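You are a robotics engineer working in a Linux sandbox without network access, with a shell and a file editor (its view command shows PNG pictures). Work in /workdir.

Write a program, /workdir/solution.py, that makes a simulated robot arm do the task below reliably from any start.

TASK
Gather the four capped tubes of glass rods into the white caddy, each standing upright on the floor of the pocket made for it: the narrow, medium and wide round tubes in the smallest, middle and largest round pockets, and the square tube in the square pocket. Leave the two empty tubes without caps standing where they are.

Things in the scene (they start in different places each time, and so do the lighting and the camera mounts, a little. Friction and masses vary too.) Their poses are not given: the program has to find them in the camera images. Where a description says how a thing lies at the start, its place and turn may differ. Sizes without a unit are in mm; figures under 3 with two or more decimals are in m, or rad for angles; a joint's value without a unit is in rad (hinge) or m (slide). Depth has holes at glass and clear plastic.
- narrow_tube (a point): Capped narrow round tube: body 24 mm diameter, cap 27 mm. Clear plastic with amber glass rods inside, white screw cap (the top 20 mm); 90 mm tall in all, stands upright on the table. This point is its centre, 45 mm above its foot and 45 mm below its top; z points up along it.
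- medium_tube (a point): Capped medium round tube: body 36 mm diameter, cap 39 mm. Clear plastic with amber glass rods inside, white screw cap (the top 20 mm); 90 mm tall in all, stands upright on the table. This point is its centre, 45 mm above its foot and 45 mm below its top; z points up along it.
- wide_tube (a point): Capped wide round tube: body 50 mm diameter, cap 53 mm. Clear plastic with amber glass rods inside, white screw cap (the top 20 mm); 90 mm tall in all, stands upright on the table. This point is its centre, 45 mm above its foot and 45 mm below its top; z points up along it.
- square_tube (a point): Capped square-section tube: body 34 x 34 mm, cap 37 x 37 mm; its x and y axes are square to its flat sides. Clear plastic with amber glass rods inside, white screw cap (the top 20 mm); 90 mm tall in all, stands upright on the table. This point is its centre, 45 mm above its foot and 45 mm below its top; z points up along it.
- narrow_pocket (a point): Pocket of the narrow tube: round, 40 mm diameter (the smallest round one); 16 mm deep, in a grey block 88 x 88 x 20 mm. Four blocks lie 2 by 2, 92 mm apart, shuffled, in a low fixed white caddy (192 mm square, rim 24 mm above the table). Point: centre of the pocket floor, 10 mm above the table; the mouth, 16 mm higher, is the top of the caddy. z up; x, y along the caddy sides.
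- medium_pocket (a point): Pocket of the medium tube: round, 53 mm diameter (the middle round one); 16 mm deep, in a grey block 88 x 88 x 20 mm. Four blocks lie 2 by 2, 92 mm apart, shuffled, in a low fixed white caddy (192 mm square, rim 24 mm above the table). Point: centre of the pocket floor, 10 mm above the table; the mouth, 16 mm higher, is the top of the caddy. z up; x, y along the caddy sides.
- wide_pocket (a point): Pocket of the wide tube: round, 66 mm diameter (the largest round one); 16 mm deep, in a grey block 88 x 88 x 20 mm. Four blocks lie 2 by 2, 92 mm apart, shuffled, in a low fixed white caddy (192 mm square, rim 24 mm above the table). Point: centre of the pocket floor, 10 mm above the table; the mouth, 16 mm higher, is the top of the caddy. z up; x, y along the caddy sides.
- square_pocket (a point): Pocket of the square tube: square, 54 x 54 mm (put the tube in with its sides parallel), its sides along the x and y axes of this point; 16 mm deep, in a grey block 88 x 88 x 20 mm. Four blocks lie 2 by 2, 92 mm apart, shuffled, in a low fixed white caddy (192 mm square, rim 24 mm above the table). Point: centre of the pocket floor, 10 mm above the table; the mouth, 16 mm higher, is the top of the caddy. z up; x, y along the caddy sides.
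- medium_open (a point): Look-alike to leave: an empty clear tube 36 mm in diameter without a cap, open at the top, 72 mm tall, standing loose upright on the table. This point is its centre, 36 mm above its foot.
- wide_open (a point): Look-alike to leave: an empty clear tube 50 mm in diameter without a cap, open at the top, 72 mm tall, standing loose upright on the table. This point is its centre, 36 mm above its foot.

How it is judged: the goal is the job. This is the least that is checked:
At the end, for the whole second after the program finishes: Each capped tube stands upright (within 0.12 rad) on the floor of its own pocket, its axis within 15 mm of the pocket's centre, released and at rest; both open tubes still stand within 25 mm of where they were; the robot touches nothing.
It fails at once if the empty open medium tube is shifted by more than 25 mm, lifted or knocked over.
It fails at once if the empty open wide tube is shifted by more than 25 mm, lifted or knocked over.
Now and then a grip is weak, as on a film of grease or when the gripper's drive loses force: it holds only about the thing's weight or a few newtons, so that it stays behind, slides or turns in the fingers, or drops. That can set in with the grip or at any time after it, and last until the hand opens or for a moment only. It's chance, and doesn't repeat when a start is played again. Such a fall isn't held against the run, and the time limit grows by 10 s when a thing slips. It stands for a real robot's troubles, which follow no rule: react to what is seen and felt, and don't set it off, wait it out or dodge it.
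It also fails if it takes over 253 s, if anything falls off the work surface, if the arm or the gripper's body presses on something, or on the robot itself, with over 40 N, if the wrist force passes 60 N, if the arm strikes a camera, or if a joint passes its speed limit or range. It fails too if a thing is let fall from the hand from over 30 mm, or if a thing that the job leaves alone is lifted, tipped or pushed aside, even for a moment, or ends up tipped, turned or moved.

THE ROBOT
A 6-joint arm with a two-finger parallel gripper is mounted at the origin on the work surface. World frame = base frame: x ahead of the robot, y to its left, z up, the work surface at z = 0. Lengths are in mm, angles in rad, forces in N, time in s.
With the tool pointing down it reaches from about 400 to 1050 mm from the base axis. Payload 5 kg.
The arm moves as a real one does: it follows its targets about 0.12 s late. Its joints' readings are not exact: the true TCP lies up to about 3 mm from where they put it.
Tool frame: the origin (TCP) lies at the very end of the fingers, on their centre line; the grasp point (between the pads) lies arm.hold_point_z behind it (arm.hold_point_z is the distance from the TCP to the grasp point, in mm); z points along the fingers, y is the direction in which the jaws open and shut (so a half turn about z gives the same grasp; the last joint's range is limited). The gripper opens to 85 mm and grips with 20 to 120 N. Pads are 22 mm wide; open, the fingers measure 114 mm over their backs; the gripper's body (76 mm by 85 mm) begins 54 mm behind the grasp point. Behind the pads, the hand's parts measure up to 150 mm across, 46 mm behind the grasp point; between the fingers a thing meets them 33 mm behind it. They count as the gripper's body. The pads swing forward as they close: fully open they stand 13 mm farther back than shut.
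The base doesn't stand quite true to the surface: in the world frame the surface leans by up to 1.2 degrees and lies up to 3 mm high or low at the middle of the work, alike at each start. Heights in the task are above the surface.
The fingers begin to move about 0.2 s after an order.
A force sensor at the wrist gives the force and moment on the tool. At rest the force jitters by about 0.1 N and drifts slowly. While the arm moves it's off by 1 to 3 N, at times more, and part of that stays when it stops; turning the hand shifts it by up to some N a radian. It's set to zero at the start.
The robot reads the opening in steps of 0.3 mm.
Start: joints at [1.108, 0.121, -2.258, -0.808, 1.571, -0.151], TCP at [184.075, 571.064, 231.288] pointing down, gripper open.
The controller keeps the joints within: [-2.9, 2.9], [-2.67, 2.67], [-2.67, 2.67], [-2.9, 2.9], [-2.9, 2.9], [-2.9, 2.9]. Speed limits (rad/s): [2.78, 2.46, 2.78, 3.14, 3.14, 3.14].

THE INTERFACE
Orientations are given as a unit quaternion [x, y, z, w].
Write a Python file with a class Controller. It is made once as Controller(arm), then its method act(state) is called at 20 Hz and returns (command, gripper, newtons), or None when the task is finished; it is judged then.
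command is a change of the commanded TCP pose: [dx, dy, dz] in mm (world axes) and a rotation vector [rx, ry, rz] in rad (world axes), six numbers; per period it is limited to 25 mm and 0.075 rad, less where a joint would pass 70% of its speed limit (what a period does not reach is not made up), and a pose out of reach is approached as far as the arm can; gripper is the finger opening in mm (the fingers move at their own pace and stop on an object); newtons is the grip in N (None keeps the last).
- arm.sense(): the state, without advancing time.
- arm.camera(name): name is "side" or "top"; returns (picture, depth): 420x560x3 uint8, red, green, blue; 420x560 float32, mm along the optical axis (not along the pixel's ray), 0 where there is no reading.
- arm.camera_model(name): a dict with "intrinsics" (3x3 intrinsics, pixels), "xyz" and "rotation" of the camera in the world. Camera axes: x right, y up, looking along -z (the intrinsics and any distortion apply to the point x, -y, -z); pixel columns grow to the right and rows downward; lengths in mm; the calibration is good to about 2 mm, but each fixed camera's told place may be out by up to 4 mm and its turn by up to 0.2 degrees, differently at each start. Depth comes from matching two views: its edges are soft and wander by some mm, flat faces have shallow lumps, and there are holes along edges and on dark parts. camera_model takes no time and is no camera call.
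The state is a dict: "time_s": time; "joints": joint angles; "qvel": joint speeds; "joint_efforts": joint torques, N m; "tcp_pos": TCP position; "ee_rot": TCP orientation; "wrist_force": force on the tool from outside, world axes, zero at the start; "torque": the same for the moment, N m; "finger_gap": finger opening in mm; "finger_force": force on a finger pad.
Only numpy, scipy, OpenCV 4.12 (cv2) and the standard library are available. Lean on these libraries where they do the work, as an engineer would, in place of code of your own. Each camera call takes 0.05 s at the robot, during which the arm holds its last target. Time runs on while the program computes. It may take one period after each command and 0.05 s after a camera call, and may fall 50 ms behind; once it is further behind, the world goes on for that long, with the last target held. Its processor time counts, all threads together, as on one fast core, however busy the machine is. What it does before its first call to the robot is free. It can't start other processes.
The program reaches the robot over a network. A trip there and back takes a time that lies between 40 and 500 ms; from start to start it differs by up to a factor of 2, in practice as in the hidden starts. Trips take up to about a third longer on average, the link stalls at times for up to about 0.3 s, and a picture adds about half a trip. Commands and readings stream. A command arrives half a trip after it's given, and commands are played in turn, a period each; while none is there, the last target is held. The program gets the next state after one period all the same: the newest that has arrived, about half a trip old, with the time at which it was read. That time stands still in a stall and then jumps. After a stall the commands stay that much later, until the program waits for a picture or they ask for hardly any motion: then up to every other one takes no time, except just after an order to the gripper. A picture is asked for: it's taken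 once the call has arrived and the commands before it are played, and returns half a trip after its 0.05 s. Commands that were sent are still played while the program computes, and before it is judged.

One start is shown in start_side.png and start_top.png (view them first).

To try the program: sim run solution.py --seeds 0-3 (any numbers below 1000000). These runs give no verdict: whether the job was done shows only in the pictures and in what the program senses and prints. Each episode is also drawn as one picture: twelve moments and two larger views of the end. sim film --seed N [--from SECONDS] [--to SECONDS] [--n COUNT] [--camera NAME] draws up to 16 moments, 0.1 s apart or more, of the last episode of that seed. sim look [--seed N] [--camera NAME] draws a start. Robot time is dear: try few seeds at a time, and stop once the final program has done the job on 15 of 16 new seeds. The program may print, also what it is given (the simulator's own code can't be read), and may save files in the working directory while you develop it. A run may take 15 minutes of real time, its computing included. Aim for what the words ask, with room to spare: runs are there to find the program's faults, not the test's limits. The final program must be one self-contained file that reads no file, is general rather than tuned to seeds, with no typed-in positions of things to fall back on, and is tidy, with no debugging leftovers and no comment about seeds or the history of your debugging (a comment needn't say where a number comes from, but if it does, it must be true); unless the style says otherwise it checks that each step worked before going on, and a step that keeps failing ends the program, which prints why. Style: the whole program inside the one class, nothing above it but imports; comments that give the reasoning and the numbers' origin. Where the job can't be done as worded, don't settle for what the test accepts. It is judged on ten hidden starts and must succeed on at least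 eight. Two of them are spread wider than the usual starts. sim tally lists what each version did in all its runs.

View /workdir/start_side.png

View /workdir/start_top.png

```bash
cd /workdir; ls -la; sim --help; sim run --help; nproc; python3 -V
```

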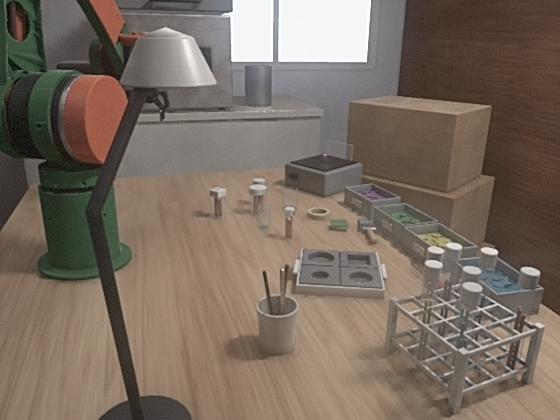

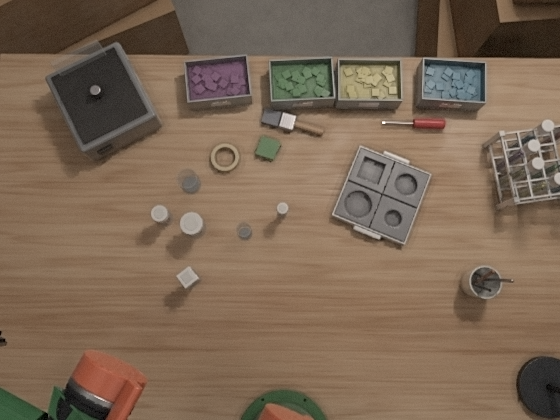

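```text
total 660
drwxr-xr-x  3 agent agent   4096 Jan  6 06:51 .
drwxr-xr-x 23 root  root    4096 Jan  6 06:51 ..
drwxr-xr-x  2 agent agent   4096 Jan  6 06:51 pics
-rw-r--r--  1 agent agent 337247 Jan  1  1970 start_side.png
-rw-r--r--  1 agent agent 319903 Jan  1  1970 start_top.png
usage: sim [-h] {run,look,film,tally} ...

positional arguments:
  {run,look,film,tally}

options:
  -h, --help            show this help message and exit
usage: sim run [-h] [--seeds SEEDS] [--film] program

positional arguments:
  program

options:
  -h, --help     show this help message and exit
  --seeds SEEDS
  --film
4
Python 3.13.15
```

```bash
cd /workdir; sim look --help; sim film --help; mkdir -p data; cat > grab.py <<'E'
import numpy as np, pickle, time, os, glob
class Controller:
    def __init__(s, arm):
        s.arm=arm
        d={'st':arm.sense(),'hp':arm.hold_point_z}
        for n in ('top','side'):
            d[n+'_m']=arm.camera_model(n)
            d[n]=[]
            for i in range(4 if n=='top' else 2):
                d[n].append(arm.camera(n)); print(n,arm.sense()['time_s'])
        k=len(glob.glob('/workdir/data/g*.pkl'))
        pickle.dump(d,open('/workdir/data/g%d_%d.pkl'%(k,os.getpid()),'wb'))
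        print(d['st'],d['hp'],d['top_m'],d['side_m'],[a for a in dir(arm) if a[0]!='_'])
    def act(s,st): return None
E
sim run grab.py --seeds 0-5; ls data pics
```

```text
usage: sim look [-h] [--seed SEED] [--camera CAMERA]

options:
  -h, --help       show this help message and exit
  --seed SEED
  --camera CAMERA
usage: sim film [-h] [--seed SEED] [--from START] [--to STOP] [--n N]
                [--camera CAMERA]

options:
  -h, --help       show this help message and exit
  --seed SEED
  --from START
  --to STOP
  --n N
  --camera CAMERA
seed 0: ran (4.53 s)
  peaks (forces smoothed over 0.04 s; joint_speed as a share of its limit): {'wrist_N': 0.03, 'joint_speed': 0.0}
  printed:
    top 0.3833
    top 0.9167
    top 1.45
    top 2.0083
    side 2.525
    side 3.0667
    {'time_s': 0.0, 'joints': array([ 1.10788166,  0.12126835, -2.25863264, -0.80824397,  1.57080025,
           -0.15114737]), 'qvel': array([ 0.00062609, -0.00040835, -0.00125118, -0.00135435, -0.00101914,
           -0.00013866]), 'joint_efforts': array([ 4.41705469e-02, -4.11251640e+01,  3.14545737e+01, -9.95187909e+00,
           -7.29073931e-03,  5.57405503e-03]), 'tcp_pos': array([183.93881557, 570.76815011, 230.8251188 ]), 'ee_rot': array([ 8.08313359e-01,  5.88752349e-01, -3.82943540e-04,  1.96360082e-04]), 'wrist_force': array([0., 0., 0.]), 'torque': array([-4.13250330e-05, -5.81456416e-04,  3.51729033e-04]), 'finger_force': 0.0, 'finger_gap': 85.248} 18.700000000000003 {'intrinsics': array([[543.7343886 ,   0.        , 274.71963585],
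           [  0.        , 543.7343886 , 211.19183701],
           [  0.        ,   0.        ,   1.        ]]), 'xyz': array([ 315.99571533,    6.81381372, 1337.48318062]), 'rotation': array([-0.05957546,  0.05595067,  0.70697469, -0.70250058])} {'intrinsics': array([[479.647696  ,   0.        , 286.14555707],
           [  0.        , 479.647696  , 208.80621827],
           [  0.        ,   0.        ,   1.        ]]), 'xyz': array([  135.13447236, -1173.49080268,   501.37254486]), 'rotation': array([ 0.57069363, -0.09549117, -0.12674638,  0.8056833 ])} ['Unreachable', 'camera', 'camera_model', 'hold_point_z', 'sense']
seed 1: ran (5.38 s)
  peaks (forces smoothed over 0.04 s; joint_speed as a share of its limit): {'wrist_N': 0.03, 'joint_speed': 0.0}
  printed:
    top 0.45
    top 1.1417
    top 1.8167
    top 2.5167
    side 3.1917
    side 3.8667
    {'time_s': 0.0, 'joints': array([ 1.1079036 ,  0.12128846, -2.25866324, -0.80826581,  1.57080645,
           -0.15108934]), 'qvel': array([-0.00025463,  0.00021249, -0.00106334, -0.0008773 ,  0.00143163,
            0.0009726 ]), 'joint_efforts': array([ 4.71382502e-02, -4.11431097e+01,  3.14613470e+01, -9.94984672e+00,
            7.83201660e-03,  1.28441166e-02]), 'tcp_pos': array([183.91895518, 570.76069474, 230.80221932]), 'ee_rot': array([ 8.08323979e-01,  5.88737758e-01, -3.97173995e-04,  2.00268555e-04]), 'wrist_force': array([0., 0., 0.]), 'torque': array([0.00673941, 0.00449268, 0.00253948]), 'finger_force': 0.0, 'finger_gap': 85.248} 18.700000000000003 {'intrinsics': array([[543.7343886 ,   0.        , 274.71963585],
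           [  0.        , 543.7343886 , 211.19183701],
           [  0.        ,   0.        ,   1.        ]]), 'xyz': array([ 300.94084514,   16.46984227, 1360.18507865]), 'rotation': array([-0.06343431,  0.05723485,  0.71183523, -0.69713045])} {'intrinsics': array([[479.647696  ,   0.        , 286.14555707],
           [  0.        , 479.647696  , 208.80621827],
           [  0.        ,   0.        ,   1.        ]]), 'xyz': array([  134.63131519, -1159.05537556,   515.65326087]), 'rotation': array([ 0.56753283, -0.08333525, -0.14182336,  0.80675143])} ['Unreachable', 'camera', 'camera_model', 'hold_point_z', 'sense']
seed 2: ran (4.26 s, 0.07 s of it while the program computed)
  peaks (forces smoothed over 0.04 s; joint_speed as a share of its limit): {'wrist_N': 0.03, 'joint_speed': 0.0}
  printed:
    top 0.4083
    top 0.8833
    top 1.3583
    top 1.8333
    side 2.35
    side 2.8083
    {'time_s': 0.0, 'joints': array([ 1.10793313,  0.12128921, -2.25864913, -0.80824602,  1.57078258,
           -0.15107174]), 'qvel': array([-0.00041346, -0.00058268,  0.00083413, -0.00036477,  0.00081452,
           -0.00107514]), 'joint_efforts': array([ 4.42197100e-02, -4.11551730e+01,  3.14540389e+01, -9.95215191e+00,
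           -6.04895817e-03, -9.75804255e-03]), 'tcp_pos': array([183.90830242, 570.76617622, 230.80433637]), 'ee_rot': array([ 8.08320463e-01,  5.88742582e-01, -3.94529963e-04,  2.12353215e-04]), 'wrist_force': array([0., 0., 0.]), 'torque': array([-0.00010346,  0.00097909,  0.00073832]), 'finger_force': 0.0, 'finger_gap': 85.248} 18.700000000000003 {'intrinsics': array([[543.7343886 ,   0.        , 274.71963585],
           [  0.        , 543.7343886 , 211.19183701],
           [  0.        ,   0.        ,   1.        ]]), 'xyz': array([ 310.61385033,   34.35921437, 1363.39707545]), 'rotation': array([ 0.05293161, -0.06464004, -0.6988929 ,  0.71032994])} {'intrinsics': array([[479.647696  ,   0.        , 286.14555707],
           [  0.        , 479.647696  , 208.80621827],
           [  0.        ,   0.        ,   1.        ]]), 'xyz': array([  130.33030549, -1156.50876889,   537.07062026]), 'rotation': array([ 0.55783634, -0.09766666, -0.13312373,  0.8133621 ])} ['Unreachable', 'camera', 'camera_model', 'hold_point_z', 'sense']
seed 3: ran (4.83 s)
  peaks (forces smoothed over 0.04 s; joint_speed as a share of its limit): {'wrist_N': 0.03, 'joint_speed': 0.0}
  printed:
    top 0.3917
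    top 0.9917
    top 1.575
    top 2.1583
    side 2.7583
    side 3.35
    {'time_s': 0.0, 'joints': array([ 1.10791185,  0.12128526, -2.25867104, -0.80824851,  1.57083598,
           -0.1511009 ]), 'qvel': array([-0.0006232 ,  0.00062432,  0.00016361, -0.00011125, -0.00020879,
           -0.00077606]), 'joint_efforts': array([ 3.27655826e-02, -4.11754405e+01,  3.14509558e+01, -9.93679837e+00,
            4.08980767e-04, -1.86261667e-03]), 'tcp_pos': array([183.90465711, 570.75831001, 230.79542997]), 'ee_rot': array([ 8.08318147e-01,  5.88745756e-01, -4.13693705e-04,  1.92203651e-04]), 'wrist_force': array([0., 0., 0.]), 'torque': array([-0.00530556,  0.000831  ,  0.00404456]), 'finger_force': 0.0, 'finger_gap': 85.248} 18.700000000000003 {'intrinsics': array([[543.7343886 ,   0.        , 274.71963585],
           [  0.        , 543.7343886 , 211.19183701],
           [  0.        ,   0.        ,   1.        ]]), 'xyz': array([ 323.8750254 ,   17.42734399, 1364.62182611]), 'rotation': array([ 0.05495851, -0.04418203, -0.69747692,  0.71312934])} {'intrinsics': array([[479.647696  ,   0.        , 286.14555707],
           [  0.        , 479.647696  , 208.80621827],
           [  0.        ,   0.        ,   1.        ]]), 'xyz': array([  114.72574234, -1151.55241323,   501.26086209]), 'rotation': array([ 0.57053124, -0.09841328, -0.13077753,  0.80480194])} ['Unreachable', 'camera', 'camera_model', 'hold_point_z', 'sense']
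seed 4: ran (4.32 s)
  peaks (forces smoothed over 0.04 s; joint_speed as a share of its limit): {'wrist_N': 0.03, 'joint_speed': 0.0}
  printed:
    top 0.35
    top 0.8333
    top 1.3417
    top 1.825
    side 2.3583
    side 2.8667
    {'time_s': 0.0, 'joints': array([ 1.10790877,  0.12128938, -2.25865533, -0.80823092,  1.57081103,
           -0.1511024 ]), 'qvel': array([-0.00014998,  0.00028957, -0.00033803, -0.00139278, -0.00054502,
            0.00016429]), 'joint_efforts': array([ 4.18330462e-02, -4.11657913e+01,  3.14508945e+01, -9.94672485e+00,
           -1.82878796e-02, -7.38896359e-03]), 'tcp_pos': array([183.91327256, 570.75854502, 230.79698761]), 'ee_rot': array([ 8.08318609e-01,  5.88745119e-01, -4.10611575e-04,  2.04657456e-04]), 'wrist_force': array([0., 0., 0.]), 'torque': array([ 0.00094117, -0.00176029,  0.00823731]), 'finger_force': 0.0, 'finger_gap': 85.248} 18.700000000000003 {'intrinsics': array([[543.7343886 ,   0.        , 274.71963585],
           [  0.        , 543.7343886 , 211.19183701],
           [  0.        ,   0.        ,   1.        ]]), 'xyz': array([ 301.58260683,    3.62726305, 1364.35731496]), 'rotation': array([ 0.06793469, -0.05401603, -0.70034569,  0.70850763])} {'intrinsics': array([[479.647696  ,   0.        , 286.14555707],
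           [  0.        , 479.647696  , 208.80621827],
           [  0.        ,   0.        ,   1.        ]]), 'xyz': array([  150.34270195, -1185.61249485,   529.96692644]), 'rotation': array([ 0.56667507, -0.08193268, -0.11651527,  0.81153595])} ['Unreachable', 'camera', 'camera_model', 'hold_point_z', 'sense']
seed 5: ran (5.0 s)
  peaks (forces smoothed over 0.04 s; joint_speed as a share of its limit): {'wrist_N': 0.03, 'joint_speed': 0.0}
  printed:
    top 0.425
    top 1.0333
    top 1.6417
    top 2.2583
    side 2.875
    side 3.5167
    {'time_s': 0.0, 'joints': array([ 1.1079135 ,  0.12126612, -2.25866103, -0.80828197,  1.57081519,
           -0.15112997]), 'qvel': array([ 0.00033529,  0.0013321 , -0.00059668, -0.00196102,  0.00043533,
           -0.00015869]), 'joint_efforts': array([ 4.31867181e-02, -4.11908736e+01,  3.14371871e+01, -9.94041718e+00,
           -2.19609397e-02,  6.47128462e-03]), 'tcp_pos': array([183.91486641, 570.77018505, 230.82081997]), 'ee_rot': array([ 8.08309113e-01,  5.88758182e-01, -3.81120977e-04,  1.87011307e-04]), 'wrist_force': array([0., 0., 0.]), 'torque': array([-0.00792751, -0.00278819, -0.00067633]), 'finger_force': 0.0, 'finger_gap': 85.248} 18.700000000000003 {'intrinsics': array([[543.7343886 ,   0.        , 274.71963585],
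           [  0.        , 543.7343886 , 211.19183701],
           [  0.        ,   0.        ,   1.        ]]), 'xyz': array([ 309.86416157,   29.02697831, 1351.6313597 ]), 'rotation': array([-0.05331166,  0.059293  ,  0.70983001, -0.69984538])} {'intrinsics': array([[479.647696  ,   0.        , 286.14555707],
           [  0.        , 479.647696  , 208.80621827],
           [  0.        ,   0.        ,   1.        ]]), 'xyz': array([  118.75249629, -1162.20107073,   519.95058254]), 'rotation': array([ 0.57352652, -0.08630021, -0.14324497,  0.80193546])} ['Unreachable', 'camera', 'camera_model', 'hold_point_z', 'sense']
6 run
data:
g0_876.pkl
g1_881.pkl
g2_875.pkl
g3_879.pkl
g4_1878.pkl
g5_1881.pkl

pics:
```

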